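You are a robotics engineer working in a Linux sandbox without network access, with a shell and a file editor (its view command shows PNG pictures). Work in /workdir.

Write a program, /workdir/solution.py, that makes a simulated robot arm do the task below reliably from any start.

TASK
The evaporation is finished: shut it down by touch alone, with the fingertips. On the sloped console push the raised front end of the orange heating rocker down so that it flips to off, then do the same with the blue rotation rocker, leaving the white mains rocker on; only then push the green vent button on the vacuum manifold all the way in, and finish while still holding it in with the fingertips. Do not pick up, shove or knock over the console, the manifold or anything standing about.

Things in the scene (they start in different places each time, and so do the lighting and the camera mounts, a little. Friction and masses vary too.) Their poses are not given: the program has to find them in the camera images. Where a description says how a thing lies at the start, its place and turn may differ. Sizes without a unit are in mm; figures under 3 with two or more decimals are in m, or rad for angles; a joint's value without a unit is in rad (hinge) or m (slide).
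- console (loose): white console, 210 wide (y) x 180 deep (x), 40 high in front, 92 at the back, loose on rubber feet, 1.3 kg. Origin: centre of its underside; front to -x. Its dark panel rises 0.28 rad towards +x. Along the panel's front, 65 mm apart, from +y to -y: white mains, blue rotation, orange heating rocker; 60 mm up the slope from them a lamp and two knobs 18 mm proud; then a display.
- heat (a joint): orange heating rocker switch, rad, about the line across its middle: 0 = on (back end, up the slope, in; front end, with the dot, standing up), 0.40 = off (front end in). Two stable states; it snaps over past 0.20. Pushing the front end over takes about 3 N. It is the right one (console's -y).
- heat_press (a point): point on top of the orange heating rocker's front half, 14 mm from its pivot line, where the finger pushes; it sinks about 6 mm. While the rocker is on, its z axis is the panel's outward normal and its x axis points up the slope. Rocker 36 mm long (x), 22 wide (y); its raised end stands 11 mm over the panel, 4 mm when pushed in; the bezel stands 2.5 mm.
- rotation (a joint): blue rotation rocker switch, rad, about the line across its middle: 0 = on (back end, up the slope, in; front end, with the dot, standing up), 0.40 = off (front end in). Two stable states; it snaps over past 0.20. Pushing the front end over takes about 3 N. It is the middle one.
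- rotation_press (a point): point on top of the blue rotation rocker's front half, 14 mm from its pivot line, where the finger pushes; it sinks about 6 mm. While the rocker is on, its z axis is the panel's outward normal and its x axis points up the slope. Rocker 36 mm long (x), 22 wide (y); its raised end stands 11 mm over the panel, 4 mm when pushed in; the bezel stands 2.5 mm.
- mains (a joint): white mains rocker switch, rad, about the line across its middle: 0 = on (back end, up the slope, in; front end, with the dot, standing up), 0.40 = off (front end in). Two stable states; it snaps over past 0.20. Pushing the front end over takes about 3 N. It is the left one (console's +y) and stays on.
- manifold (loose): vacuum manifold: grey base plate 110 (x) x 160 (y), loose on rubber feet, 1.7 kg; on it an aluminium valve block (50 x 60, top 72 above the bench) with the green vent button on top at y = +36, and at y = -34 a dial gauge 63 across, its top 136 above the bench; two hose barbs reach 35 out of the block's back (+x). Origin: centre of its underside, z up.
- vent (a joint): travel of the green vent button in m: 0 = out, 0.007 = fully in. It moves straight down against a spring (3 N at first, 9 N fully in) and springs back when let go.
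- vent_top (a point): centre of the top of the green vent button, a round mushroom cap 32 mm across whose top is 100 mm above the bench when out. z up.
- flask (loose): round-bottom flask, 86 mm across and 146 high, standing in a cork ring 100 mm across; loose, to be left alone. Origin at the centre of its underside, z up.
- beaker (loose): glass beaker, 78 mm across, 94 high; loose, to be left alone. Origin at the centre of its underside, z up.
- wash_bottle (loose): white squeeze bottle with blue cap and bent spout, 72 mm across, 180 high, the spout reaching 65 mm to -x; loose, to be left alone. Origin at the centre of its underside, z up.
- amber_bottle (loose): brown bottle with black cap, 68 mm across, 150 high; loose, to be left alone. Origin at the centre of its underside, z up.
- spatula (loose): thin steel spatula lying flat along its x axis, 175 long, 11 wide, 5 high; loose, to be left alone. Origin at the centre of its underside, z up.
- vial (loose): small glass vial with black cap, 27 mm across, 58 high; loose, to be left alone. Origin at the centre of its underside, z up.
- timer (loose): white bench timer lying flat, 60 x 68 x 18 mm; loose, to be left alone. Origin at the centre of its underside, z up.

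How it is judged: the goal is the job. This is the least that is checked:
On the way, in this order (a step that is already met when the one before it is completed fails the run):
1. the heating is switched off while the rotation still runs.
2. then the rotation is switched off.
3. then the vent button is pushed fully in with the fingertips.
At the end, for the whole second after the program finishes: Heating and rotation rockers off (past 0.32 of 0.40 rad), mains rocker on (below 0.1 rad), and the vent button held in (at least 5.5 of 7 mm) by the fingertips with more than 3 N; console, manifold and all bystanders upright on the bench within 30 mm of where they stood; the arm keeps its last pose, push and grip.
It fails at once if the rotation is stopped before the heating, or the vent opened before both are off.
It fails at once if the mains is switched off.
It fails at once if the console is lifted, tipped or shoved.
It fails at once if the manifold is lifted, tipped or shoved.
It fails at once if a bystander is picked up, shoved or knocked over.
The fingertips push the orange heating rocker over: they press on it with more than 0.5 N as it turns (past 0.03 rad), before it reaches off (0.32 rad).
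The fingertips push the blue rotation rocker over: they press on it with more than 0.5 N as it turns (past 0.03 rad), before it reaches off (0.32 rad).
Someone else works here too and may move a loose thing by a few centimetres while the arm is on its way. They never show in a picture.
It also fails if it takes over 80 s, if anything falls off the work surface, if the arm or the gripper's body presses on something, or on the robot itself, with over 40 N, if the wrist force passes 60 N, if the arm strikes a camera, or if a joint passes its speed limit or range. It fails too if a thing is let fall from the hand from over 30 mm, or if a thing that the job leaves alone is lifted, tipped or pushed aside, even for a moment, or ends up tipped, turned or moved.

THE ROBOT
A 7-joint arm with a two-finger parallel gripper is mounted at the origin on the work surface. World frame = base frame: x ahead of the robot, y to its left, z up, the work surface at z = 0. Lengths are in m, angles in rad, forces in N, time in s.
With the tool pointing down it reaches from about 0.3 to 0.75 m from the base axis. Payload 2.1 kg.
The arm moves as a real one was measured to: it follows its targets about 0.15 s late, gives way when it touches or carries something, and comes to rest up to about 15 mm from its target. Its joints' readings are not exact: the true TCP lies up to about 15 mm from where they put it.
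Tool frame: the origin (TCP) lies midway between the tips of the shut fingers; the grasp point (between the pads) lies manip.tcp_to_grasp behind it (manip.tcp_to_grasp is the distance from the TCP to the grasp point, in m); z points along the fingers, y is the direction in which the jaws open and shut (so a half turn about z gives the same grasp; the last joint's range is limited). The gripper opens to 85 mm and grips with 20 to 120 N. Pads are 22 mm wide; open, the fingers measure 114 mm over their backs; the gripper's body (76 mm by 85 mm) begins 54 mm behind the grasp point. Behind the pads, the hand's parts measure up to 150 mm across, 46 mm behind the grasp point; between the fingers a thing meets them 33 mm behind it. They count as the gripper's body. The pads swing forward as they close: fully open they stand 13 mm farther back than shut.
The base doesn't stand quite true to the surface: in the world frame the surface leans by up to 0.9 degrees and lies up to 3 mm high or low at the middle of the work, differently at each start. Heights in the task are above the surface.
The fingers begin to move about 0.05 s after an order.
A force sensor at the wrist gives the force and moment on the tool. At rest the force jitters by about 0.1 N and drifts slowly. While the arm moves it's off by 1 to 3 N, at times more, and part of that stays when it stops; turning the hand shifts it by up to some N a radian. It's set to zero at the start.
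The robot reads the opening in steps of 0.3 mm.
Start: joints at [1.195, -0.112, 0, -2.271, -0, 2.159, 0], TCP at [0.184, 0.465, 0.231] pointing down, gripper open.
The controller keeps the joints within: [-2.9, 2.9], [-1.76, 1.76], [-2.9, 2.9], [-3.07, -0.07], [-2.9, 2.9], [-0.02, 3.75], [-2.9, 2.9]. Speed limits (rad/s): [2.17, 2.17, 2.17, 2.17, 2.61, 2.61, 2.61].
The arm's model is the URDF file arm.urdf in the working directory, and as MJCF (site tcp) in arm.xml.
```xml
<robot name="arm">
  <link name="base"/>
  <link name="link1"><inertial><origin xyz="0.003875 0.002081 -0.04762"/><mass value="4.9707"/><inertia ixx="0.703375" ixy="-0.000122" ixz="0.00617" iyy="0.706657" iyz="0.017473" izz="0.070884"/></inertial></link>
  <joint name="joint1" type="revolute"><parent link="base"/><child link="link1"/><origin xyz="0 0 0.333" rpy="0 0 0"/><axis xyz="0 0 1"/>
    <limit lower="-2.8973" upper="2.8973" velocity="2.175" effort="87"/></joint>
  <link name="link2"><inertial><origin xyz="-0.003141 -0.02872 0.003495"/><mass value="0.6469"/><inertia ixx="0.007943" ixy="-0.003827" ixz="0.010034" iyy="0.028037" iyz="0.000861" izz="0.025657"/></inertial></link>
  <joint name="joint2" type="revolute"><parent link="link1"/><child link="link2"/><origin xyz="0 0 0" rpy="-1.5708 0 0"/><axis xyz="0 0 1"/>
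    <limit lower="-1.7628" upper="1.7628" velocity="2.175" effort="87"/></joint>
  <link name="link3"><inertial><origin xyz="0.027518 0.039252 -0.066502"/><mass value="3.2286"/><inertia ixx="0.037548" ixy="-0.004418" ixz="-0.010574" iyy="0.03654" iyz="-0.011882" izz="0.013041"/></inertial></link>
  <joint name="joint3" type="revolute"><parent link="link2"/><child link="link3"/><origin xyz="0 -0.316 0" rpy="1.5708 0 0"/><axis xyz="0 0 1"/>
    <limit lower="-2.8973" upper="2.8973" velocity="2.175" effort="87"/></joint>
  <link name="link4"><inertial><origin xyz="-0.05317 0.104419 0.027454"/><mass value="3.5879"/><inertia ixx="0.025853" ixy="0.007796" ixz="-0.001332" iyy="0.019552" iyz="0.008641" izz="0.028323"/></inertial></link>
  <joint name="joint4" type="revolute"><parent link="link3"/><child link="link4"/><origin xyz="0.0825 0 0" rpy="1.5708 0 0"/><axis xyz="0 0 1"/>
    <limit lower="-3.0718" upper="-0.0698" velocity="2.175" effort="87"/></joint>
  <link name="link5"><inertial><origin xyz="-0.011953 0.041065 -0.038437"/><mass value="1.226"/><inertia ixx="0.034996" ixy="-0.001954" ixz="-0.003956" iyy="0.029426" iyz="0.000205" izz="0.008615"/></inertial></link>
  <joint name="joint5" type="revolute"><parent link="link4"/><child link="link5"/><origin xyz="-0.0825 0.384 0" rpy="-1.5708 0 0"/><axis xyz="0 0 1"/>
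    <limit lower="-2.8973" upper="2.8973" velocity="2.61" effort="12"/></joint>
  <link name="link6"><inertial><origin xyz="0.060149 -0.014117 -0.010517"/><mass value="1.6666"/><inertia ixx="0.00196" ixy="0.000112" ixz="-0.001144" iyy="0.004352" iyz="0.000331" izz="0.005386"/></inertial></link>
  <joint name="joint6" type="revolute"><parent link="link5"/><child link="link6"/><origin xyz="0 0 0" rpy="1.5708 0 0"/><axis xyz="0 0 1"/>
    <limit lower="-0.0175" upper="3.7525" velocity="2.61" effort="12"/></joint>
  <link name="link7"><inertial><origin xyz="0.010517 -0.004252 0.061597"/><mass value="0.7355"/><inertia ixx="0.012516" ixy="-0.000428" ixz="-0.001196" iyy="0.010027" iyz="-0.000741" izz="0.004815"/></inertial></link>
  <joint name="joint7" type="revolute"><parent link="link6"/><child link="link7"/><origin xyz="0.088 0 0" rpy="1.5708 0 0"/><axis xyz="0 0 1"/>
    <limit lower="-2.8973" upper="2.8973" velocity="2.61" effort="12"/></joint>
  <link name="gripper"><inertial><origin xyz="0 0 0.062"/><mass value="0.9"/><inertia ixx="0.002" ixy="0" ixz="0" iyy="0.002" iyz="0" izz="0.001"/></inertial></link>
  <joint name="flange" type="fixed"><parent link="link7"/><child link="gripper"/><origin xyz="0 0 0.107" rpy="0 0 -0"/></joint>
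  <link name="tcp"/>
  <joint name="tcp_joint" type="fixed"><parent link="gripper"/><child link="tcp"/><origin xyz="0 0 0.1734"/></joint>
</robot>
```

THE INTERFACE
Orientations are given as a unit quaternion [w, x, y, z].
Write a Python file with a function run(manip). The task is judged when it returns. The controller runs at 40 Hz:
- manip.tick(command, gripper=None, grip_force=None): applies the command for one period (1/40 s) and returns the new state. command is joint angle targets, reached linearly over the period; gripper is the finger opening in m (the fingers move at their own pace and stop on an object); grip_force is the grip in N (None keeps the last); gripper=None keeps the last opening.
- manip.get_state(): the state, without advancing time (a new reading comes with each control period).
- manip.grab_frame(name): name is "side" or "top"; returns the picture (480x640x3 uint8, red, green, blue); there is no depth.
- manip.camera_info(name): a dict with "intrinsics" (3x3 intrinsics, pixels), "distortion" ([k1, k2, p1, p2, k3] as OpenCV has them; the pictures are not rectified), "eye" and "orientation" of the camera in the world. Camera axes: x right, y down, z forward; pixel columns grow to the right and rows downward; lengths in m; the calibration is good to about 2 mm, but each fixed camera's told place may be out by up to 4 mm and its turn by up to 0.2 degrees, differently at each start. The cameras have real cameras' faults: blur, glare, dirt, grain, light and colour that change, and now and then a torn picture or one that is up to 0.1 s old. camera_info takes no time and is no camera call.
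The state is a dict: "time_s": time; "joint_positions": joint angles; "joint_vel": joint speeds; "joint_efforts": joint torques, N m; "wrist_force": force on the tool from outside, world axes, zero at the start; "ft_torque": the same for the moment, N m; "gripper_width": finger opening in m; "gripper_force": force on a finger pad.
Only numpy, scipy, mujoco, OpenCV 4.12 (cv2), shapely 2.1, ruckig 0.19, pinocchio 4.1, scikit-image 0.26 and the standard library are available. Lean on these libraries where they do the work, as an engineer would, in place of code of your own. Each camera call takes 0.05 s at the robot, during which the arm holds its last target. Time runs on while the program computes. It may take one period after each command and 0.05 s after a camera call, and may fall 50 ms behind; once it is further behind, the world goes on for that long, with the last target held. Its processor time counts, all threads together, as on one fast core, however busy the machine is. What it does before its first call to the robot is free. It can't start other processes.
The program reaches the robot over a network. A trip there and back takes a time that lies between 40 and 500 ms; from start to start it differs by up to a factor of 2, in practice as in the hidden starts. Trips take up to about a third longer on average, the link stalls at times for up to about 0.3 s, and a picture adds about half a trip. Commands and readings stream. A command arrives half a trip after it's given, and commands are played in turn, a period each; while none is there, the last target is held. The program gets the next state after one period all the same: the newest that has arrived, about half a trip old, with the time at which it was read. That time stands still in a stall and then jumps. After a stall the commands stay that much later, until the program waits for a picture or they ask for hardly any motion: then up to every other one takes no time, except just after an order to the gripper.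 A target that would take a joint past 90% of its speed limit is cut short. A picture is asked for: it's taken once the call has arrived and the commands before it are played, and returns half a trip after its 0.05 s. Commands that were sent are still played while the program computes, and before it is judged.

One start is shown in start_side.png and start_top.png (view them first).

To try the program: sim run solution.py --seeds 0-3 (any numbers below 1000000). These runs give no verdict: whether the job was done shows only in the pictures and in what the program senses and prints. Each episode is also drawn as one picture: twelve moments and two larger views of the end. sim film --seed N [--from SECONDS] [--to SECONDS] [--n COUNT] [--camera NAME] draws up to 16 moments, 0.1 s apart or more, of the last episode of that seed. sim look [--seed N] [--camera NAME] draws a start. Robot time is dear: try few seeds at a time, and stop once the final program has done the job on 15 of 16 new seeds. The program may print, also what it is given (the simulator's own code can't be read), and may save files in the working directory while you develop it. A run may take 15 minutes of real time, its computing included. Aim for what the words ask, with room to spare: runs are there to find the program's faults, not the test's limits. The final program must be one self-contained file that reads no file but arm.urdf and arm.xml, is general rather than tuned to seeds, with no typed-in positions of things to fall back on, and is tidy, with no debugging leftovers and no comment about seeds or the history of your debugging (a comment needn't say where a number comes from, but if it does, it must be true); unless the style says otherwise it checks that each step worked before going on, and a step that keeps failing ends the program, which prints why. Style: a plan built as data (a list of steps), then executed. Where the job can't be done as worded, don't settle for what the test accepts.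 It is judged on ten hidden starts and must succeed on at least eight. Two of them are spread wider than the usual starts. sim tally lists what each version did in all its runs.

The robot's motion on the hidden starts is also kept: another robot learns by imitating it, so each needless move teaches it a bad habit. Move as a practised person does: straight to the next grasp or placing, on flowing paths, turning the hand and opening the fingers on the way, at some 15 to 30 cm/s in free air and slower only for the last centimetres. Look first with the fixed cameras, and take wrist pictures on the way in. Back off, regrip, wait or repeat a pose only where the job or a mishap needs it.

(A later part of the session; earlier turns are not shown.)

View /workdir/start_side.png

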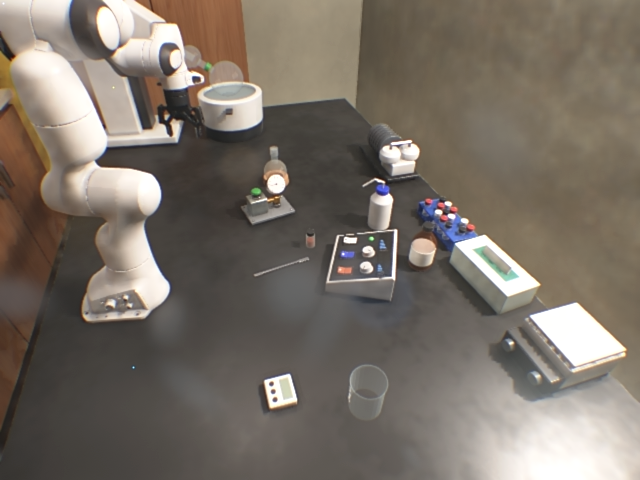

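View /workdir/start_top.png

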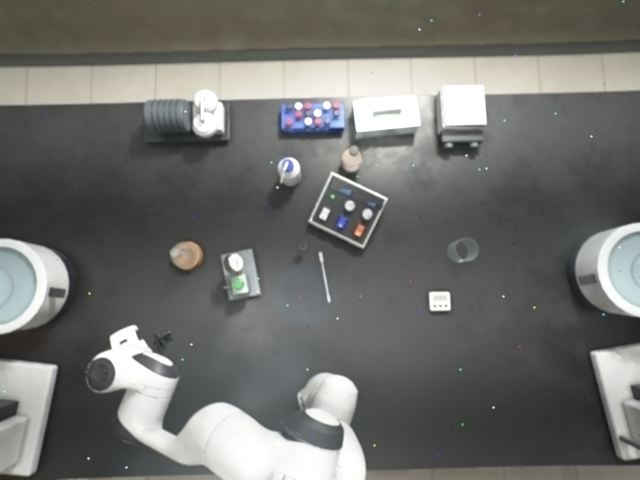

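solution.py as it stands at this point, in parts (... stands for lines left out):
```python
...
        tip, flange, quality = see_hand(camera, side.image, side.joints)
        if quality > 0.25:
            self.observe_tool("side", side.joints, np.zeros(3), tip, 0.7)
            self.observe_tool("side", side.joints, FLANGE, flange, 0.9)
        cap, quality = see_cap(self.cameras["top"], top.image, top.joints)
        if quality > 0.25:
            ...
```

```bash
cd /workdir; sed -i 's/tip, 0.7)/tip, 0.7 \/ quality)/; s/flange, 0.9)/flange, 0.9 \/ quality)/' solution.py; cat solution.py | sed -n '1,480p'
```

```bash
cd /workdir; sed -n '480,$p' solution.py
```

```text
"""Shut down the evaporation by touch: heating off, rotation off, then hold the vent in.

The things are found by matching small coloured models with the two fixed cameras' pictures.
The joints' readings are too coarse for a rocker, so on arriving over a control the hand is
measured in the same pictures, and a Kalman filter reconciles joints, cameras and things.
Every push is ended and checked by the wrist force.
"""
import itertools
from collections.abc import Callable
from dataclasses import dataclass

import cv2
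import numpy as np
import pinocchio as pin
import ruckig
import shapely
from scipy.interpolate import BSpline
from scipy.spatial.transform import Rotation

cv2.setNumThreads(1)

MM = 1e-3
PERIOD = 1 / 40
UP = np.array([0.0, 0.0, 1.0])


class StepFailed(Exception):
    """A step did not work; the message says why."""


def turn_z(angle):
    return pin.exp3(UP * angle)


def wrap(angle):
    return (angle + np.pi) % (2 * np.pi) - np.pi


def smoothstep(x):
    x = np.clip(x, 0, 1)
    return x * x * (3 - 2 * x)


def grid(*axes):
    return np.array(list(itertools.product(*axes)))


def climb(score, start, step, halvings=4):
    """Pattern search for the maximum of a function that scores many rows at once."""
    best, step = np.array(start, float), np.array(step, float)
    stencil = grid(*[(0, -1, 1) if s else (0,) for s in step])
    for _ in range(40):
        scores = score(best + stencil * step)
        winner = scores.argmax()
        best = best + stencil[winner] * step
        if winner == 0:
            step, halvings = step / 2, halvings - 1
            if halvings == 0:
                break
    return best, scores[winner]


# ---------------------------------------------------------------- cameras

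def sample(image, pixels):
    return cv2.remap(image, pixels.astype(np.float32), None, cv2.INTER_LINEAR,
                     borderMode=cv2.BORDER_REPLICATE)


def opponent(rgb):
    """Brightness, red against green and blue against yellow."""
    return rgb @ np.float32([[1 / 3, 1, -0.6], [1 / 3, -1, -0.6], [1 / 3, 0, 1.2]])


def features(image, noise=2):
    """An opponent-colour image as local contrast and tint, which glare and light leave alone."""
    brightness = image[..., 0]
    level = cv2.GaussianBlur(brightness, (0, 0), 2.5)
    detail = brightness - level
    contrast = np.sqrt(cv2.GaussianBlur(detail * detail, (0, 0), 3))
    tint = image[..., 1:]
    return np.dstack([detail / (contrast + 0.06 * level + noise),
                      3 * tint / (level + 5 * noise)[..., None]])


class Camera:
    """A pinhole camera."""

    def __init__(self, matrix, eye, axes):
        self.matrix, self.eye, self.axes = matrix, eye, axes
        self.to_pixels = axes @ matrix.T

    def project(self, points):
        rays = (points - self.eye) @ self.to_pixels
        return rays[..., :2] / rays[..., 2:]

    def rays(self, pixels):
        return np.c_[pixels, np.ones(len(pixels))] @ np.linalg.inv(self.to_pixels)

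    def at_height(self, pixels, z):
        rays = self.rays(pixels)
        return self.eye + rays * (z - self.eye[2]) / rays[:, 2:]

    def project_poses(self, points, poses):
        """Pixels of a thing's points for each of the poses (x, y, yaw)."""
        x, y, yaw = poses.T
        cos, sin = np.cos(yaw), np.sin(yaw)
        frames = np.zeros((len(poses), 4, 3))
        frames[:, 0, :2], frames[:, 1, :2], frames[:, 2] = np.c_[cos, sin], np.c_[-sin, cos], UP
        frames[:, 3] = np.c_[x, y, 0 * x] - self.eye
        frames = np.float32(frames @ self.to_pixels)
        rays = np.float32(points) @ frames[:, :3] + frames[:, 3:]
        return rays[..., :2] / rays[..., 2:]


class FixedCamera(Camera):
    """One of the cell's cameras; its pictures are undistorted to suit the pinhole model."""

    def __init__(self, info):
        axes = Rotation.from_quat(np.roll(info["orientation"], -1)).as_matrix()
        super().__init__(np.array(info["intrinsics"], float), np.array(info["eye"], float), axes)
        self.maps = cv2.initUndistortRectifyMap(self.matrix, np.array(info["distortion"], float),
                                                None, self.matrix, (640, 480), cv2.CV_32FC1)

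    def develop(self, frame):
        """The frame undistorted, white-balanced on the grey bench, in opponent colours."""
        image = cv2.remap(frame.astype(np.float32), *self.maps, cv2.INTER_LINEAR)
        grey = np.median(image[160:340:4, 200:440:4], axis=(0, 1)) + 3
        return opponent(image * (grey.mean() / grey))


# ---------------------------------------------------------------- what the things look like

WHITE, DARK, BENCH = (0.9, 0.9, 0.9), (0.24, 0.24, 0.24), (0.32, 0.32, 0.32)
GREY, METAL = (0.52, 0.52, 0.52), (0.7, 0.7, 0.7)
BLUE, ORANGE, GREEN = (0.25, 0.3, 0.8), (0.88, 0.5, 0.36), (0.4, 0.72, 0.42)
BROWN, CORK, BRASS = (0.55, 0.42, 0.36), (0.72, 0.52, 0.36), (0.7, 0.52, 0.28)
SPACING = 1.7  # mm between a model's surface points: less than a pixel

SLOPE = 0.28
PANEL_AXES = pin.exp3(np.array([0, -SLOPE, 0]))  # x up the slope, z the outward normal
PANEL_CENTRE = np.array([0, 0, 66 * MM])
PIVOT_X = -45 * MM
ROCKER_Y = {"mains": 65 * MM, "rotation": 0.0, "heat": -65 * MM}
ROCKER_SUNK = 6 * MM  # height over the modelled panel at which the fingertips bottom out
VENT_TOP = np.array([0, 36, 100]) * MM


def span(low, high):
    return np.linspace(low, high, int(abs(high - low) / SPACING) + 2)


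def box(x, y, z):
    """Points on the top and the sides of a box given by its three ranges."""
    faces = [(span(*x), span(*y), z[1:]), (x, span(*y), span(*z)), (span(*x), y, span(*z))]
    return np.vstack([grid(*face) for face in faces])


def lathe(profile, x=0, y=0):
    """Points on the surface that a line through (radius, z) pairs sweeps about the vertical."""
    rings = []
    for a, b in itertools.pairwise(np.array(profile, float)):
        for r, z in np.linspace(a, b, len(span(0, np.linalg.norm(b - a)))):
            angles = span(0, 2 * np.pi * r) / max(r, 1)
            rings.append(np.c_[x + r * np.cos(angles), y + r * np.sin(angles), z + 0 * angles])
    return np.vstack(rings)


def console_surfaces():
    def on_panel(points):
        return points @ PANEL_AXES.T + PANEL_CENTRE / MM

    body = box((-90, 90), (-105, 105), (0, 66))
    body[:, 2] *= 1 + body[:, 0] * np.tan(SLOPE) / 66
    panel = (abs(body[:, 0]) < 82) & (abs(body[:, 1]) < 97)
    surfaces = [(body[~panel], WHITE), (body[panel], DARK)]
    for name, colour in (("mains", WHITE), ("rotation", BLUE), ("heat", ORANGE)):
        rocker = box((-18, 18), (-11, 11), (2.5, 4))
        rocker[:, 2] += (rocker[:, 2] - 2.5) / 1.5 * np.maximum(0, -0.4 * rocker[:, 0])
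        surfaces.append((on_panel(rocker + np.array([PIVOT_X, ROCKER_Y[name], 0]) / MM), colour))
    for y in (0, -65):
        surfaces.append((on_panel(lathe([(18, 0), (15, 18), (0, 18)], 17, y)), WHITE))
    return surfaces + [(on_panel(lathe([(7, 2), (0, 6)], 17, 65)), GREEN)]


def manifold_surfaces():
    gauge = lathe([(0, -10), (30, -10), (30, 10), (0, 10)]) @ pin.exp3(np.array([0, 0.9, 0]))
    return [(box((-54, 54), (-79, 79), (0, 9)), GREY),
            (box((-24, 24), (7, 65), (9, 70)), GREY),
            (box((-24, 24), (7, 65), (70, 72)), METAL),
            (lathe([(9, 72), (9, 90)], 0, 36), DARK),
            (lathe([(15, 91), (14, 97), (0, 100)], 0, 36), GREEN),
            (lathe([(9, 35), (9, 62)], 0, -34), BRASS),
            (box((-5, 5), (-34, 7), (45, 55)), BRASS),
            (gauge + [0, -34, 105], METAL)]


@dataclass
class Model:
    """A thing's coloured surface points, the blob by which it is spotted, and its bulk."""
    surfaces: list
    blob_colour: tuple
    blob_at: np.ndarray
    blob_size: float
    columns: tuple = ()  # upright cylinders to keep clear of: x, y, radius, height in mm
    turns: int = 48      # yaws to try; 1 for a round thing

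    def __post_init__(self):
        self.points = np.vstack([points for points, _ in self.surfaces]) * MM
        self.colours = opponent(255 * np.float32(
            np.vstack([np.tile(colour, (len(points), 1)) for points, colour in self.surfaces])))
        self.directions, views = [], []
        for slant, bearing in grid((0.1, 0.35, 0.7, 1.0), np.arange(24) * np.pi / 12):
            axes = turn_z(bearing) @ pin.exp3(np.array([np.pi - slant, 0, 0]))
            camera = Camera(np.array([[400, 0, 0], [0, 400, 0], [0, 0, 1.0]]), -1.3 * axes[:, 2], axes)
            points, colours = self.render(camera, np.zeros(3), blur=1.2)
            keep = np.linspace(0, len(points) - 1, 600).astype(int)
            self.directions.append(-axes[:, 2])
            views.append((points[keep], colours[keep]))
        self.view_points, self.view_colours = (np.array(part) for part in zip(*views))

    def nearest_views(self, camera, poses):
        """For each pose, the stored view from the direction closest to the camera's."""
        to_eye = camera.eye - poses * [1, 1, 0]
        to_eye = Rotation.from_rotvec(-poses[:, 2:] * UP).apply(to_eye)
        nearest = (to_eye @ np.transpose(self.directions)).argmax(1)
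        return self.view_points[nearest], self.view_colours[nearest]

    def render(self, camera, pose, blur=0.8):
        """What the camera sees of the thing and a rim of bench, as own-frame points and colours."""
        world = place(pose, self.points)
        depth = (world - camera.eye) @ camera.axes[:, 2]
        order = np.argsort(-depth)
        pixels = np.rint(camera.project(world[order])).astype(int)
        corner = pixels.min(0) - 16
        columns, rows = (pixels - corner).T
        depths = np.full((rows.max() + 17, columns.max() + 17), 9, np.float32)
        picture = np.tile(opponent(255 * np.float32(BENCH)), depths.shape + (1,))
        depths[rows, columns], picture[rows, columns] = depth[order], self.colours[order]
        depths = np.where(depths < 9, depths, cv2.erode(depths, np.ones((7, 7))))
        rows, columns = np.nonzero(depths < 9)
        seen = camera.eye + camera.rays(np.c_[columns, rows] + corner) * depths[rows, columns, None]
        return ((seen - [*pose[:2], 0]) @ turn_z(pose[2]),
                features(cv2.GaussianBlur(picture, (0, 0), blur))[rows, columns])


def place(pose, points):
    """World positions of a thing's points when it stands at (x, y, yaw)."""
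    return points @ turn_z(pose[2]).T + [pose[0], pose[1], 0]


MODELS = {
    "console": Model(console_surfaces(), BLUE,
                     PANEL_CENTRE + PANEL_AXES @ [PIVOT_X, 0, 6 * MM], 28 * MM),
    "manifold": Model(manifold_surfaces(), GREEN, VENT_TOP, 32 * MM,
                      ((0, -34, 34, 136), (0, 36, 40, 100))),
    "wash bottle": Model([(lathe([(35, 0), (35, 110), (16, 134)]), WHITE),
                          (lathe([(18, 134), (18, 152), (0, 152)]), BLUE)],
                         BLUE, 148 * MM * UP, 36 * MM,
                         ((0, 0, 36, 125), (0, 0, 20, 180), (-30, 0, 12, 180), (-55, 0, 14, 170)), 1),
    "amber bottle": Model([(lathe([(34, 0), (34, 25)]), BROWN),
                           (lathe([(34, 25), (34, 75)]), WHITE),
                           (lathe([(34, 75), (34, 95), (15, 128)]), BROWN),
                           (lathe([(16, 128), (16, 150), (0, 150)]), DARK)],
                          BROWN, 105 * MM * UP, 60 * MM, ((0, 0, 34, 115), (0, 0, 20, 150)), 1),
    "flask": Model([(lathe([(50, 0), (50, 28), (0, 28)]), CORK),
                    (lathe([(14, 100), (14, 146)]), METAL)],
                   CORK, 30 * MM * UP, 90 * MM, ((0, 0, 50, 95), (0, 0, 20, 146)), 1),
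}


# ---------------------------------------------------------------- finding the things

def likeness(camera, image, points, colours):
    """A function giving, for poses, the correlation of the image with the coloured points."""
    pattern = (colours - colours.mean(-2, keepdims=True)).reshape(*colours.shape[:-2], -1)
    pattern /= np.linalg.norm(pattern, axis=-1, keepdims=True) + 1e-6
    count = points.shape[-2]

    def score(poses):
        seen = sample(image, camera.project_poses(points, poses))
        sums = np.ones(count, np.float32) @ seen
        seen = seen.reshape(len(poses), -1)
        spread = np.einsum("ij,ij->i", seen, seen) - (sums ** 2).sum(1) / count
        return np.einsum("...i,...i->...", seen, pattern) / np.sqrt(spread + 0.2 * count)
    return score


def thin(points, colours, count):
    keep = np.random.default_rng(0).permutation(len(points))[:count]
    return points[keep], colours[keep]


def refine(model, camera, image, pose, may_turn):
    """The pose near the given one at which the model best matches the image, and its score."""
    score = likeness(camera, image, *thin(*model.render(camera, pose), 1500))
    nearby = pose + grid(*[np.arange(-12, 13, 4) * MM] * 2, [0])
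    return climb(score, nearby[score(nearby).argmax()], [2 * MM, 2 * MM, 0.04 * may_turn], 3)


def blobs(model, top, side, taken, count=8):
    """Likely places of the model's blob over the bench, as each of the two views has them."""
    hue = opponent(np.float32(model.blob_colour)) * np.float32([0, 1, 1])
    sigma = 75 * model.blob_size  # pixels: a quarter of the blob
    tint, side_tint = (cv2.GaussianBlur(np.maximum(image @ hue, 0), (0, 0), sigma)
                       for _, image in (top, side))
    tint -= cv2.blur(tint, (int(3 * sigma) * 2 + 1,) * 2)
    rows, columns = np.nonzero((tint == cv2.dilate(tint, np.ones((9, 9)))) & (tint > 1e-3))
    places = top[0].at_height(np.c_[columns, rows], model.blob_at[2])
    around = side[0].project(places)[:, None] + grid(*[range(-3, 4)] * 2)
    side_tint = sample(side_tint, around)
    peaks = around[np.arange(len(places)), side_tint.argmax(1)]
    near = (places[:, 0] > 0.15) & (places[:, 0] < 0.87) & (abs(places[:, 1]) < 0.7)
    for pose in taken:
        near &= np.linalg.norm(places[:, :2] - pose[:2], axis=1) > 60 * MM
    strength = tint[rows, columns] * (side_tint.max(1) + 0.02)
    best = np.argsort(-strength * near)[:count]
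    return places[best], side[0].at_height(peaks[best], model.blob_at[2])


def find(model, top, side, taken):
    """Search both (camera, features) views for a thing, away from the poses already taken.

    Gives its pose and the match's score for each view.
    """
    yaws = np.arange(model.turns) * 2 * np.pi / model.turns
    turned = np.array([[*(-turn_z(yaw) @ model.blob_at)[:2], yaw] for yaw in yaws])
    shifts = grid(*[np.arange(-15, 16, 6) * MM] * 2, [0]) if model.turns == 1 else np.zeros((1, 3))
    guesses, scores = [], []
    for (camera, image), places in zip((top, side), blobs(model, top, side, taken)):
        poses = (places[:, None, None] * [1, 1, 0] + turned[:, None] + shifts).reshape(-1, 3)
        score = likeness(camera, image, *model.nearest_views(camera, poses))
        guesses.append(poses.reshape(-1, len(shifts), 3))
        scores.append(score(poses).reshape(-1, len(shifts)))
    best = (2 * scores[0].max(1) + scores[1].max(1)).argmax()
    from_top = refine(model, *top, guesses[0][best, scores[0][best].argmax()], model.turns > 1)
    return from_top, refine(model, *side, from_top[0], False)


def spout_yaw(views, poses):
    """The wash bottle's turn: the one that lays its spout along a bright line in both views."""
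    spout = np.vstack([np.linspace((0, 0, 167), (-25, 0, 175), 8),
                       np.linspace((-25, 0, 175), (-62, 0, 148), 14)]) * MM
    yaws = np.arange(-np.pi, np.pi, 0.08)
    brightness = sum(sample(image[..., 0], camera.project_poses(spout, grid([x], [y], yaws))).sum(1)
                     for (camera, image), (x, y, _) in zip(views, poses))
    return yaws[brightness.argmax()]


def follow(camera, image, points, colours, pose):
    """Where a thing that showed these colours now stands, near the pose; and the match's score."""
    score = likeness(camera, image, *thin(points, colours, 1500))
    best = climb(score, pose, [2 * MM, 2 * MM, 0.02], 3)
    if best[1] < 0.72:
        soft = likeness(camera, cv2.GaussianBlur(image, (0, 0), 1), *thin(points, colours, 350))
        poses = pose + grid(*[np.arange(-66, 67, 6) * MM] * 2, np.arange(-4, 5) * 0.09)
        fits = [climb(score, poses[i], [3 * MM, 3 * MM, 0.04]) for i in np.argsort(-soft(poses))[:3]]
        best = max([best, *fits], key=lambda fit: fit[1])
    return best


# ---------------------------------------------------------------- the arm's model

ROBOT = pin.buildModelFromUrdf("arm.urdf")
ROBOT_DATA = ROBOT.createData()
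TCP = ROBOT.getFrameId("tcp")
FLANGE = np.array([0, 0, -0.1734])  # in the tool frame
POINTING_DOWN = np.diag([1.0, -1.0, -1.0])

# Measured on the arm: its servo's springs, at the flange and in the joints, and the torques
# (N m) it takes to keep each joint sliding, as a mean and a part that opposes the motion.
FLANGE_SPRINGS = np.diag([750, 750, 750, 15, 15, 15])
JOINT_SPRINGS = np.diag([40, 30, 50, 25, 35, 25, 10])
MEAN_TORQUE = np.array([0, -1.5, 0, 0.7, 0, -0.15, 0])
USUAL_JOINT_ERRORS = np.array([-1.5, 3.3, 4.5, -6.5, 11, -10.5, 0]) / 1000  # true less read, rad
FRICTION = np.array([0.8, 1.1, 0.7, 0.9, 0.65, 0.8, 0.4])


def tool_pose(q):
    pin.framesForwardKinematics(ROBOT, ROBOT_DATA, q)
    pose = ROBOT_DATA.oMf[TCP]
    return pose.translation.copy(), pose.rotation.copy()


def jacobian(q, point=np.zeros(3)):
    """How a point of the tool moves, and how the tool turns, with the joints; in world axes."""
    rows = pin.computeFrameJacobian(ROBOT, ROBOT_DATA, q, TCP, pin.LOCAL_WORLD_ALIGNED).copy()
    rows[:3] -= pin.skew(tool_pose(q)[1] @ point) @ rows[3:]
    return rows


def solve_joints(position, axes, q, rounds=4):
    """Joint angles near q that give the tool pose, with the elbow kept up."""
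    for _ in range(rounds):
        at, facing = tool_pose(q)
        rows = jacobian(q)
        inverse = rows.T @ np.linalg.inv(rows @ rows.T + 1e-4 * np.eye(6))
        posture = -0.3 * q * [0, 0, 1, 0, 0.3, 0, 0]
        step = inverse @ np.r_[position - at, pin.log3(axes @ facing.T)]
        step += posture - np.linalg.pinv(rows) @ rows @ posture
        q = np.clip(q + step / max(1, abs(step).max() / 0.4),
                    ROBOT.lowerPositionLimit + 0.08, ROBOT.upperPositionLimit - 0.08)
    return q


def tool_axes(attitude):
    """The tool's axes for an attitude: a lean about world x and y, and a yaw."""
    return pin.exp3(attitude * [1, 1, 0]) @ turn_z(attitude[2]) @ POINTING_DOWN


# ---------------------------------------------------------------- seeing the hand

def prism(half_width, outline):
    return np.array([[x, y, z] for x in (-half_width, half_width) for y, z in outline]) * MM


def bar(half_width, a, b, radius):
    ring = radius * np.array([[np.cos(t), np.sin(t)] for t in np.arange(8) * np.pi / 4])
    return prism(half_width, np.vstack([ring + a, ring + b]))


def drum(radius, *heights):
    return np.array([[radius * np.cos(t), radius * np.sin(t), z]
                     for z in heights for t in np.arange(32) * np.pi / 16]) * MM


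# Convex parts in the tool frame, sized to the outline that the shut black hand has in pictures.
FINGER = [prism(8.5, [(0, 0), (6, 0), (15.5, -38), (0, -38)]), bar(10, (8, -45), (31, -53), 6),
          bar(14, (8, -45), (13, -102), 6), bar(10, (31, -53), (55, -79.5), 2),
          bar(11, (55, -79.5), (31, -108), 2)]
HAND = [*FINGER, *(part * [1, -1, 1] for part in FINGER), drum(34, -126, -180),
        np.vstack([prism(16, [(31, -100), (-31, -100)]), prism(19, [(25, -135), (-25, -135)])])]
WRIST = drum(43, -175.5, -230)
HANDLE = prism(32, [(-20, -172), (-20, -215), (-90, -178), (-90, -205)]) @ turn_z(-0.75 * np.pi)
CAP = np.array([0, 0, -0.355])  # centre of the dark cap on top of the wrist
CAP_RADIUS = 31 * MM
HAND_BALLS = np.array([  # x, y, z, radius: balls that enclose the shut hand
    (0, 0, -10, 14), (0, 0, -32, 18), (0, 0, -72, 24), (0, 0, -135, 42), (0, 0, -165, 42),
    (0, 0, -200, 48), (45, 45, -195, 38),
    *((0, side * y, z, r) for side in (-1, 1)
      for y, z, r in ((22, -53, 16), (40, -70, 15), (53, -86, 15), (25, -105, 25)))]) * MM


def outline(camera, q, part):
    position, axes = tool_pose(q)
    return shapely.convex_hull(shapely.multipoints(camera.project(part @ axes.T + position)))


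def arm_mask(camera, q):
    """The pixels that the arm may cover."""
    mask = np.zeros((480, 640), np.uint8)
    position, axes = tool_pose(q)
    joints = [ROBOT_DATA.oMi[i].translation for i in (1, 3, 4, 5)]
    links = [np.zeros(3), *joints, position + axes @ CAP, position + axes @ [0, 0, -0.26]]
    balls = [(centre, 0.1) for a, b in itertools.pairwise(links[:-2]) for centre in np.linspace(a, b, 8)]
    balls += [(centre, 0.06) for centre in np.linspace(*links[-2:], 4)]
    balls += [(position + axes @ ball[:3], ball[3] + 10 * MM) for ball in HAND_BALLS]
    for centre, radius in balls:
        size = 1.05 * radius * camera.matrix[0, 0] / ((centre - camera.eye) @ camera.axes[:, 2])
        cv2.circle(mask, np.rint(camera.project(centre)).astype(int), int(size + 1), 1, -1)
    return mask


def edge_score(image, pixels, normals, pivot):
    """A function giving, for rows (dx, dy, turn), how well a dark shape's outline fits there."""
    shade = cv2.GaussianBlur(np.log(image[..., 0] + 6), (0, 0), 0.5)
    swing = (pixels - pivot)[:, ::-1] * [-1, 1]

    def score(moves):
        moved = np.float32(pixels + moves[:, None, :2] + moves[:, None, 2:] * swing)
        step = sample(shade, moved + 1.2 * normals) - sample(shade, moved - 1.2 * normals)
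        return np.tanh(2 * step).mean(1)
    return score


def see_hand(camera, image, q):
    """Pixels of the fingertips and of the flange, from the hand's outline; and the fit's score."""
    shape = shapely.union_all([outline(camera, q, part) for part in HAND])
    shape = max(shapely.get_parts(shape - outline(camera, q, WRIST)), key=shapely.area)
    ring = shapely.orient_polygons(shape).exterior
```

```text
    ring = shapely.orient_polygons(shape).exterior
    pixels = shapely.get_coordinates(ring.interpolate(np.arange(0, ring.length)))
    normals = (np.roll(pixels, -1, 0) - np.roll(pixels, 1, 0))[:, ::-1] * [1, -1]
    normals /= np.linalg.norm(normals, axis=1, keepdims=True)
    shown = ~shapely.contains_xy(outline(camera, q, HANDLE).buffer(3), pixels)
    position, axes = tool_pose(q)
    tip, flange = camera.project(np.array([position, position + axes @ FLANGE]))
    score = edge_score(image, pixels[shown], normals[shown], tip)
    moves = grid(range(-10, 11), range(-10, 11), (-0.035, 0, 0.035))
    move, quality = climb(score, moves[score(moves).argmax()], [0.5, 0.5, 0.015], 3)
    return tip + move[:2], flange + move[:2] + move[2] * (flange - tip)[::-1] * [-1, 1], quality


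def see_cap(camera, image, q):
    """Pixel of the centre of the wrist's dark cap, and the fit's score."""
    position, axes = tool_pose(q)
    centre = camera.project(position + axes @ CAP)
    pixels = camera.project((drum(CAP_RADIUS / MM, 0) + CAP) @ axes.T + position)
    normals = (pixels - centre) / np.linalg.norm(pixels - centre, axis=1, keepdims=True)
    score = edge_score(image, pixels, normals, centre)
    moves = grid(range(-9, 10), range(-9, 10), [0])
    move, quality = climb(score, moves[score(moves).argmax()], [0.5, 0.5, 0], 3)
    return centre + move[:2], quality


# ---------------------------------------------------------------- what is known of the scene

class Errors:
    """Kalman filter over the small errors of the joints, the cameras and the things' places."""

    SPREADS = {"joints": [0.005, 0.005, 0.005, 0.005, 0.012, 0.012, 0.012],
               "top": [3 * MM] * 3 + [0.002] * 3, "side": [3 * MM] * 3 + [0.002] * 3,
               "console": [0.05, 0.05, 4 * MM], "manifold": [0.05, 0.05, 4 * MM]}

    def __init__(self):
        sizes = [len(spread) for spread in self.SPREADS.values()]
        self.slots = {name: slice(end - size, end)
                      for name, size, end in zip(self.SPREADS, sizes, np.cumsum(sizes))}
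        self.covariance = np.diag(np.concatenate(list(self.SPREADS.values())) ** 2)
        self.mean = np.zeros(sum(sizes))
        self.mean[self.slots["joints"]] = USUAL_JOINT_ERRORS

    def __getitem__(self, name):
        return self.mean[self.slots[name]]

    def rows(self, effects):
        rows = np.zeros((len(next(iter(effects.values()))), len(self.mean)))
        for name, effect in effects.items():
            rows[:, self.slots[name]] = effect
        return rows

    def observe(self, effects, value, noise):
        """Take in a value that is the sum of the effects of the errors, unless it is absurd."""
        rows = self.rows(effects)
        surprise = value - rows @ self.mean
        weight = np.linalg.inv(rows @ self.covariance @ rows.T + noise ** 2 * np.eye(len(rows)))
        if surprise @ weight @ surprise > 30:
            return
        gain = self.covariance @ rows.T @ weight
        self.mean += gain @ surprise
        self.covariance -= gain @ rows @ self.covariance

    def observe_pixel(self, name, camera, point, motion, pixel, noise):
        """Take in the pixel of a point; motion says how the errors displace the point."""
        slope = (camera.project(point + MM * np.eye(3)) - camera.project(point)).T / MM
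        effects = {source: slope @ effect for source, effect in motion.items()}
        effects[name] = slope @ np.hstack([np.eye(3), pin.skew(point - camera.eye)])
        self.observe(effects, pixel - camera.project(point), noise)


@dataclass
class Picture:
    image: np.ndarray
    joints: np.ndarray


class Scene:
    """The things' poses and the joints' errors, kept up to date from the pictures."""

    def __init__(self, manip):
        self.manip = manip
        self.cameras = {name: FixedCamera(manip.camera_info(name)) for name in ("top", "side")}
        self.errors = Errors()
        self.poses = {}
        self.looks = {}  # per thing: its pose to the side camera, and its points and colours there

    def picture(self, name):
        image = self.cameras[name].develop(self.manip.grab_frame(name))
        return Picture(image, np.array(self.manip.get_state()["joint_positions"]))

    def survey(self):
        """Find the console, the manifold and the tall bystanders."""
        views = [(camera, features(self.picture(name).image)) for name, camera in self.cameras.items()]
        fits = {}
        for name, model in MODELS.items():
            fits[name] = find(model, *views, [fit[0][0] for fit in fits.values()])
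        for name in ("console", "manifold"):
            if fits[name][0][1] + fits[name][1][1] < 0.6:
                raise StepFailed(f"the {name} was not found in the pictures")
        self.poses = {name: fit[0][0] for name, fit in fits.items()}
        self.poses["wash bottle"][2] = spout_yaw(views, [pose for pose, _ in fits["wash bottle"]])
        for name in ("console", "manifold"):
            model = MODELS[name]
            for (which, camera), (pose, _) in zip(self.cameras.items(), fits[name]):
                self.errors.observe_pixel(which, camera, place(self.poses[name], model.blob_at),
                                          {name: np.eye(3)},
                                          camera.project(place(pose, model.blob_at)), 0.5)
            (camera, image), pose = views[1], fits[name][1][0]
            points, _ = model.render(camera, pose)
            self.looks[name] = pose, points, sample(image, camera.project_poses(points, pose[None]))[0]

    def recheck(self, name):
        """With the hand at rest near a thing: see whether it was moved, and where the hand is."""
        top, side = self.picture("top"), self.picture("side")
        camera = self.cameras["side"]
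        pose, points, colours = self.looks[name]
        hidden = arm_mask(camera, side.joints + self.errors["joints"])
        shown = sample(hidden, camera.project_poses(points, pose[None]))[0] == 0
        now, quality = follow(camera, features(side.image), points[shown], colours[shown], pose)
        if quality < 0.3:
            raise StepFailed(f"the {name} was lost from the side camera's sight")
        if np.linalg.norm((now - pose) * [1, 1, 0.1]) > 4 * MM:
            print(f"the {name} was moved by {np.linalg.norm((now - pose)[:2]) / MM:.0f} mm")
            self.poses[name] = self.poses[name] + now - pose
            self.looks[name] = now, points, colours

        tip, flange, quality = see_hand(camera, side.image, side.joints)
        if quality > 0.25:
            self.observe_tool("side", side.joints, np.zeros(3), tip, 0.7 / quality)
            self.observe_tool("side", side.joints, FLANGE, flange, 0.9 / quality)
        cap, quality = see_cap(self.cameras["top"], top.image, top.joints)
        if quality > 0.25:
            self.observe_tool("top", top.joints, CAP, cap, 0.7)

    def observe_tool(self, name, q, point, pixel, noise):
        position, axes = tool_pose(q)
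        self.errors.observe_pixel(name, self.cameras[name], position + axes @ point,
                                  {"joints": jacobian(q, point)[:3]}, pixel, noise)

    def observe_touch(self, name, q, normal, height):
        """The fingertips bottomed out on the thing at this height over the expected place."""
        effects = {"joints": normal[None] @ jacobian(q)[:3], name: -normal[None]}
        self.errors.observe(effects, self.errors.rows(effects) @ self.errors.mean - height, 1 * MM)

    def locate(self, name, point):
        return place(self.poses[name], point) + self.errors[name]

    def clearance(self, positions, axes, ignore=None):
        """The hand's least distance from the tall things, for each of several tool poses."""
        columns = np.array([[*place(self.poses[name], np.array([x, y, 0]) * MM)[:2], r * MM, h * MM]
                            for name, model in MODELS.items() if name != ignore
                            for x, y, r, h in model.columns])
        centres = positions[:, None] + HAND_BALLS[:, :3] @ np.swapaxes(axes, -1, -2)
        beside = np.linalg.norm(centres[..., None, :2] - columns[:, :2], axis=-1) - columns[:, 2]
        above = centres[..., None, 2] - columns[:, 3]
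        gaps = np.hypot(np.maximum(beside, 0), np.maximum(above, 0)) - HAND_BALLS[:, 3:]
        return gaps.min((1, 2))


# ---------------------------------------------------------------- moving

TRAVEL_SPEED, NEAR_SPEED, PUSH_SPEED = 0.28, 0.15, 0.022
CLEARANCE = 35 * MM
TRAVEL = 7 * MM       # of a rocker's raised end, and of the vent button
STIFFNESS = 1200      # N/m, of the arm along a push
PUSH_START = 19 * MM  # a push begins this far from where the control bottoms out
MAX_LEAD = 26 * MM    # of the target over the felt fingertip: it bounds the force


class Path:
    """A smooth line that rounds off the corners, along which the hand changes its attitude."""

    def __init__(self, corners, first, last):
        knots = np.r_[0, 0, np.linspace(0, 1, len(corners) - 1), 1, 1]
        self.points = BSpline(knots, np.array(corners), 2)(np.linspace(0, 1, 300))
        self.run = np.r_[0, np.linalg.norm(np.diff(self.points, axis=0), axis=1).cumsum()]
        self.length, self.first, self.last = self.run[-1], first, last

    def at(self, distance):
        position = np.array([np.interp(distance, self.run, axis) for axis in self.points.T])
        return position, self.first + (self.last - self.first) * smoothstep(distance / self.length)


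class Arm:
    """Streams tool poses to the robot, making up for the joints' errors and their friction."""

    def __init__(self, manip, errors):
        self.manip, self.errors = manip, errors
        self.state = manip.get_state()
        self.target = np.array(self.state["joint_positions"], float)
        self.sliding = np.zeros(7)  # per joint, -1 to 1: the way it last moved
        self.command = self.target.copy()

    @property
    def joints(self):
        return self.target + self.errors["joints"]

    def pose(self):
        """The position and attitude that the tool is told to have."""
        position, axes = tool_pose(self.joints)
        lean = np.cross(axes[:, 2], UP)
        lean *= np.arccos(min(1, -axes[2, 2])) / (np.linalg.norm(lean) + 1e-12)
        ahead = pin.exp3(-lean) @ axes[:, 0]
        return position, lean + UP * np.arctan2(ahead[1], ahead[0])

    def feel(self, aim, stroke):
        """Note the latest reading in the stroke; gives the fingertips' offset from the aim."""
        offset = tool_pose(self.state["joint_positions"] + self.errors["joints"])[0] - aim.bottom
        stroke.add(self.state["time_s"], offset @ aim.normal, self.state["wrist_force"] @ aim.normal)
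        return offset

    def step(self, position, attitude):
        q = solve_joints(position, tool_axes(attitude), self.joints, 2)
        target = q - self.errors["joints"]
        self.sliding = np.clip(self.sliding + np.clip((target - self.target) / 0.001, -0.3, 0.3), -1, 1)
        self.target = target
        rows = jacobian(q, FLANGE)
        springs = rows.T @ FLANGE_SPRINGS @ rows + JOINT_SPRINGS
        command = target + np.linalg.solve(springs, MEAN_TORQUE + FRICTION * self.sliding)
        limit = 0.7 * ROBOT.velocityLimit * PERIOD
        self.command = self.command + np.clip(command - self.command, -limit, limit)
        self.state = self.manip.tick(self.command, gripper=0.0, grip_force=60)

    def sweep(self, path, speed, end_speed=0.0):
        request, timing = ruckig.InputParameter(1), ruckig.Trajectory(1)
        request.target_position, request.target_velocity = [path.length], [end_speed]
        turn = np.linalg.norm(path.last - path.first) + 1e-6
        request.max_velocity = [max(min(speed, 0.7 * path.length / turn), end_speed)]
        request.max_acceleration, request.max_jerk = [2 * speed], [9 * speed]
        ruckig.Ruckig(1).calculate(request, timing)
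        for time in np.linspace(0, timing.duration, int(timing.duration / PERIOD) + 2)[1:]:
            self.step(*path.at(timing.at_time(time)[0][0]))

    def push(self, aim, force):
        """Push along the aim until the force is felt, and give what was felt on the way."""
        height, floor, trim = PUSH_START, -np.inf, np.zeros(3)
        stroke = Stroke()
        while True:
            offset = self.feel(aim, stroke)
            felt = offset @ aim.normal
            if stroke.holds(force):
                return stroke
            if felt < -12 * MM or stroke.times[-1] - stroke.times[0] > 8:
                raise StepFailed("the fingertips met nothing firm")
            if floor == -np.inf and felt < PUSH_START and stroke.holds(1.6):
                # The readings come late, so slow down ahead of them, once the target is deep enough.
                floor = felt - TRAVEL - force / STIFFNESS
            if floor == -np.inf and felt < PUSH_START + 5 * MM:
                trim -= PERIOD * np.clip(offset - felt * aim.normal, -5 * MM, 5 * MM)
            speed = PUSH_SPEED if height > floor else PUSH_SPEED / 5
            lead = min(felt, PUSH_START) - height
            height -= PERIOD * np.clip((MAX_LEAD - lead) / 0.3, 0, speed)
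            self.step(aim.bottom + trim + height * aim.normal, aim.attitude)


class Stroke:
    """The fingertips' heights and the forces on them during one push."""

    def __init__(self):
        self.times, self.heights, self.forces = [], [], []

    def add(self, time, height, force):
        if not self.times or time > self.times[-1]:
            self.times.append(time)
            self.heights.append(height)
            self.forces.append(force)

    def holds(self, force):
        """Whether the last few readings all exceed those of the free approach by the force."""
        return len(self.forces) > 12 and min(self.forces[-3:]) - np.median(self.forces[:20]) > force

    def resistance(self, low, high):
        """Mean force met on the way down between two heights over where the stroke ended."""
        heights, forces = np.array(self.heights) - self.heights[-1], np.array(self.forces)
        top = heights.argmax()
        descent = np.minimum.accumulate(heights[top:])
        return np.interp(np.linspace(low, high, 12), descent[::-1], forces[top:][::-1]).mean()

    def gave_way(self, force):
        """Whether something yielded under at least this force before the stroke bottomed out."""
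        return self.resistance(3 * MM, 6 * MM) - self.resistance(7.5 * MM, 12 * MM) > force


# ---------------------------------------------------------------- aiming

RETRY_SHIFTS = (0, -5 * MM, 5 * MM)  # along a rocker, for each try


@dataclass
class Aim:
    bottom: np.ndarray  # the fingertips' place with the control fully in
    normal: np.ndarray  # the control is pushed against this direction
    attitude: np.ndarray

    def above(self, height):
        return self.bottom + height * self.normal


@dataclass
class Rocker:
    name: str
    thing = "console"
    hover = 45 * MM

    def stances(self, heading, yaw):
        """Attitudes with their costs: best square to the panel, with the hand's narrow side
        towards the console's front edge, so that it overhangs nothing low standing there."""
        for pitch, roll, quarter in grid((SLOPE, 0.2, 0.12, 0.04), (0, -0.15, 0.15), range(4)):
            lean = turn_z(heading) @ [roll, -pitch, 0]
            askew = SLOPE - pitch
            yield (lean + UP * (yaw + wrap(heading + quarter * np.pi / 2 - yaw)),
                   4 * askew + 30 * askew ** 2 + 10 * abs(roll) + 1.5 * (quarter % 2))

    def aim(self, scene, attitude, shift=0.0):
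        panel = turn_z(scene.poses[self.thing][2]) @ PANEL_AXES
        axes = panel.T @ tool_axes(attitude)
        tips = grid((-11 * MM, 11 * MM), (-7.5 * MM, 7.5 * MM), [0]) @ axes.T
        # The more upright the hand, the more it is the tips' up-slope edge that pushes.
        along = -13 * MM + axes[0, 2] / SLOPE * (tips[:, 0].max() - 2 * MM) + shift
        point = [PIVOT_X + along, ROCKER_Y[self.name], ROCKER_SUNK - tips[:, 2].min()]
        bottom = scene.locate(self.thing, PANEL_CENTRE + PANEL_AXES @ point)
        return Aim(bottom, panel[:, 2], attitude)


@dataclass
class Button:
    name: str
    thing = "manifold"
    hover = 68 * MM  # higher than the gauge

    def stances(self, heading, yaw):
        """Attitudes with their costs: best upright, at any heading of the manifold."""
        for attitude in grid(*[(0, -0.15, 0.15)] * 2, yaw + np.arange(-3, 4) * np.pi / 6):
            yield attitude, 10 * np.linalg.norm(attitude[:2])

    def aim(self, scene, attitude):
        return Aim(scene.locate(self.thing, VENT_TOP - TRAVEL * UP), UP, attitude)


class Operator:
    """Carries out the steps of a plan."""

    def __init__(self, manip):
        self.scene = Scene(manip)
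        self.arm = Arm(manip, self.scene.errors)
        self.attitude = None  # of the hand at the controls it is working on
        self.misses = 0       # failed tries at the current step

    def choose_attitude(self, controls):
        """An attitude for the controls: in reach, clear of things, easy to see and to turn to."""
        first, yaw = controls[0], self.arm.pose()[1][2]
        options = []
        for attitude, cost in first.stances(self.scene.poses[first.thing][2], yaw):
            axes = tool_axes(attitude)
            aims = [control.aim(self.scene, attitude) for control in controls]
            places = np.array([aim.above(height) for aim in aims for height in (0, first.hover)])
            gap = self.scene.clearance(places, axes, ignore=first.thing).min()
            sight = (places[0] - self.scene.cameras["side"].eye)[:2]
            edge_on = abs(axes[:2, 1] @ sight) / np.linalg.norm(sight)
            cramped = max(0, 1 - gap / CLEARANCE)
            cost += 0.5 * abs(attitude[2] - yaw) + 0.7 * edge_on + 20 * cramped ** 2
            options.append((cost, gap, attitude, places))
        for _, gap, attitude, places in sorted(options, key=lambda option: option[0]):
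            if gap > 0 and all(self.reachable(position, attitude) for position in places):
                return attitude
        raise StepFailed(f"there is no clear way to reach the {first.name} control")

    def reachable(self, position, attitude):
        q = solve_joints(position, tool_axes(attitude), self.arm.joints, 14)
        return np.linalg.norm(tool_pose(q)[0] - position) < MM and q[3] < -0.65 and abs(q[6]) < 2.6

    def survey(self):
        self.scene.survey()

    def go_over(self, *controls):
        """Travel to just over the first control, on the lowest arc that clears the tall things."""
        self.attitude = self.choose_attitude(controls)
        aim = controls[0].aim(self.scene, self.attitude)
        (start, first), end = self.arm.pose(), aim.above(controls[0].hover)
        options = []
        for height in np.arange(0.18, 0.36, 0.03):
            rise = [start + (height - start[2]) * UP] if height > start[2] else []
            path = Path([start, *rise, end + (height - end[2]) * UP, end], first, self.attitude)
            poses = [path.at(distance) for distance in np.linspace(0, path.length, 40)]
            gaps = self.scene.clearance(np.array([position for position, _ in poses]),
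                                        np.array([tool_axes(attitude) for _, attitude in poses]))
            options.append((gaps.min(), path))
            if gaps.min() > min(CLEARANCE, gaps[0], gaps[-1]) - 2 * MM:
                break
        self.arm.sweep(max(options, key=lambda option: option[0])[1], TRAVEL_SPEED)

    def recheck(self, *controls):
        before = self.scene.poses[controls[0].thing]
        self.scene.recheck(controls[0].thing)
        if self.scene.poses[controls[0].thing] is not before:
            self.attitude = self.choose_attitude(controls)

    def close_in(self, aim):
        """Swing onto the line of the push, lifting off first if the fingertips are low."""
        start, first = self.arm.pose()
        height = (start - aim.bottom) @ aim.normal
        last = first + wrap(aim.attitude - first)
        if height < PUSH_START:
            corners = [start + (35 * MM - height) * aim.normal, aim.above(35 * MM)]
        else:
            corners = [aim.above(max(0.8 * height, 30 * MM))]
        self.arm.sweep(Path([start, *corners, aim.above(PUSH_START)], first, last), NEAR_SPEED, PUSH_SPEED)

    def switch_off(self, rocker):
        """Push the rocker's front end down, and check that it was felt to yield."""
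        aim = rocker.aim(self.scene, self.attitude, RETRY_SHIFTS[self.misses])
        self.close_in(aim)
        stroke = self.arm.push(aim, 6)
        if not stroke.gave_way(1.0):
            raise StepFailed(f"the {rocker.name} rocker was not felt to go over")
        self.scene.observe_touch(rocker.thing, self.arm.joints, aim.normal, stroke.heights[-1])

    def hold_in(self, button):
        """Push the button onto its stop, with force to spare over its spring, and stay there."""
        aim = button.aim(self.scene, self.attitude)
        self.close_in(aim)
        stroke = self.arm.push(aim, 12.5)
        if not stroke.gave_way(2.5):
            raise StepFailed(f"the {button.name} button was not felt to go in")
        held = self.arm.pose()
        for _ in range(int(0.6 / PERIOD)):
            self.arm.step(*held)
            self.arm.feel(aim, stroke)
        if not stroke.holds(11):
            raise StepFailed(f"the fingertips did not stay on the {button.name} button")

    def back_off(self, control):
        """After a miss: lift the fingertips off again and take another look."""
        aim = control.aim(self.scene, self.attitude)
        start, first = self.arm.pose()
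        rise = start + (control.hover - (start - aim.bottom) @ aim.normal) * aim.normal
        self.arm.sweep(Path([start, (start + rise) / 2, rise], first, first), NEAR_SPEED)
        self.recheck(control)

    def carry_out(self, step):
        """Do a step, trying again if it fails; gives whether it worked."""
        for misses in range(len(RETRY_SHIFTS)):
            self.misses = misses
            try:
                if misses and step.recovery:
                    step.recovery(self, *step.controls)
                step.action(self, *step.controls)
                return True
            except StepFailed as reason:
                print(f"{step.title}: {reason}")
        return False


# ---------------------------------------------------------------- the plan

@dataclass
class Step:
    title: str
    action: Callable
    controls: tuple = ()
    recovery: Callable = None  # done before trying the action again


HEAT, ROTATION, VENT = Rocker("heat"), Rocker("rotation"), Button("vent")

PLAN = [
    Step("look the bench over", Operator.survey),
    Step("go to the console", Operator.go_over, (HEAT, ROTATION)),
    Step("check console and hand", Operator.recheck, (HEAT, ROTATION)),
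    Step("switch the heating off", Operator.switch_off, (HEAT,), Operator.back_off),
    Step("switch the rotation off", Operator.switch_off, (ROTATION,), Operator.back_off),
    Step("go to the manifold", Operator.go_over, (VENT,)),
    Step("check manifold and hand", Operator.recheck, (VENT,)),
    Step("hold the vent in", Operator.hold_in, (VENT,), Operator.back_off),
]


def run(manip):
    operator = Operator(manip)
    for step in PLAN:
        if not operator.carry_out(step):
            print(f"Stopped: the step '{step.title}' kept failing.")
            return
    print("Heating and rotation are off, and the vent is held in.")
```

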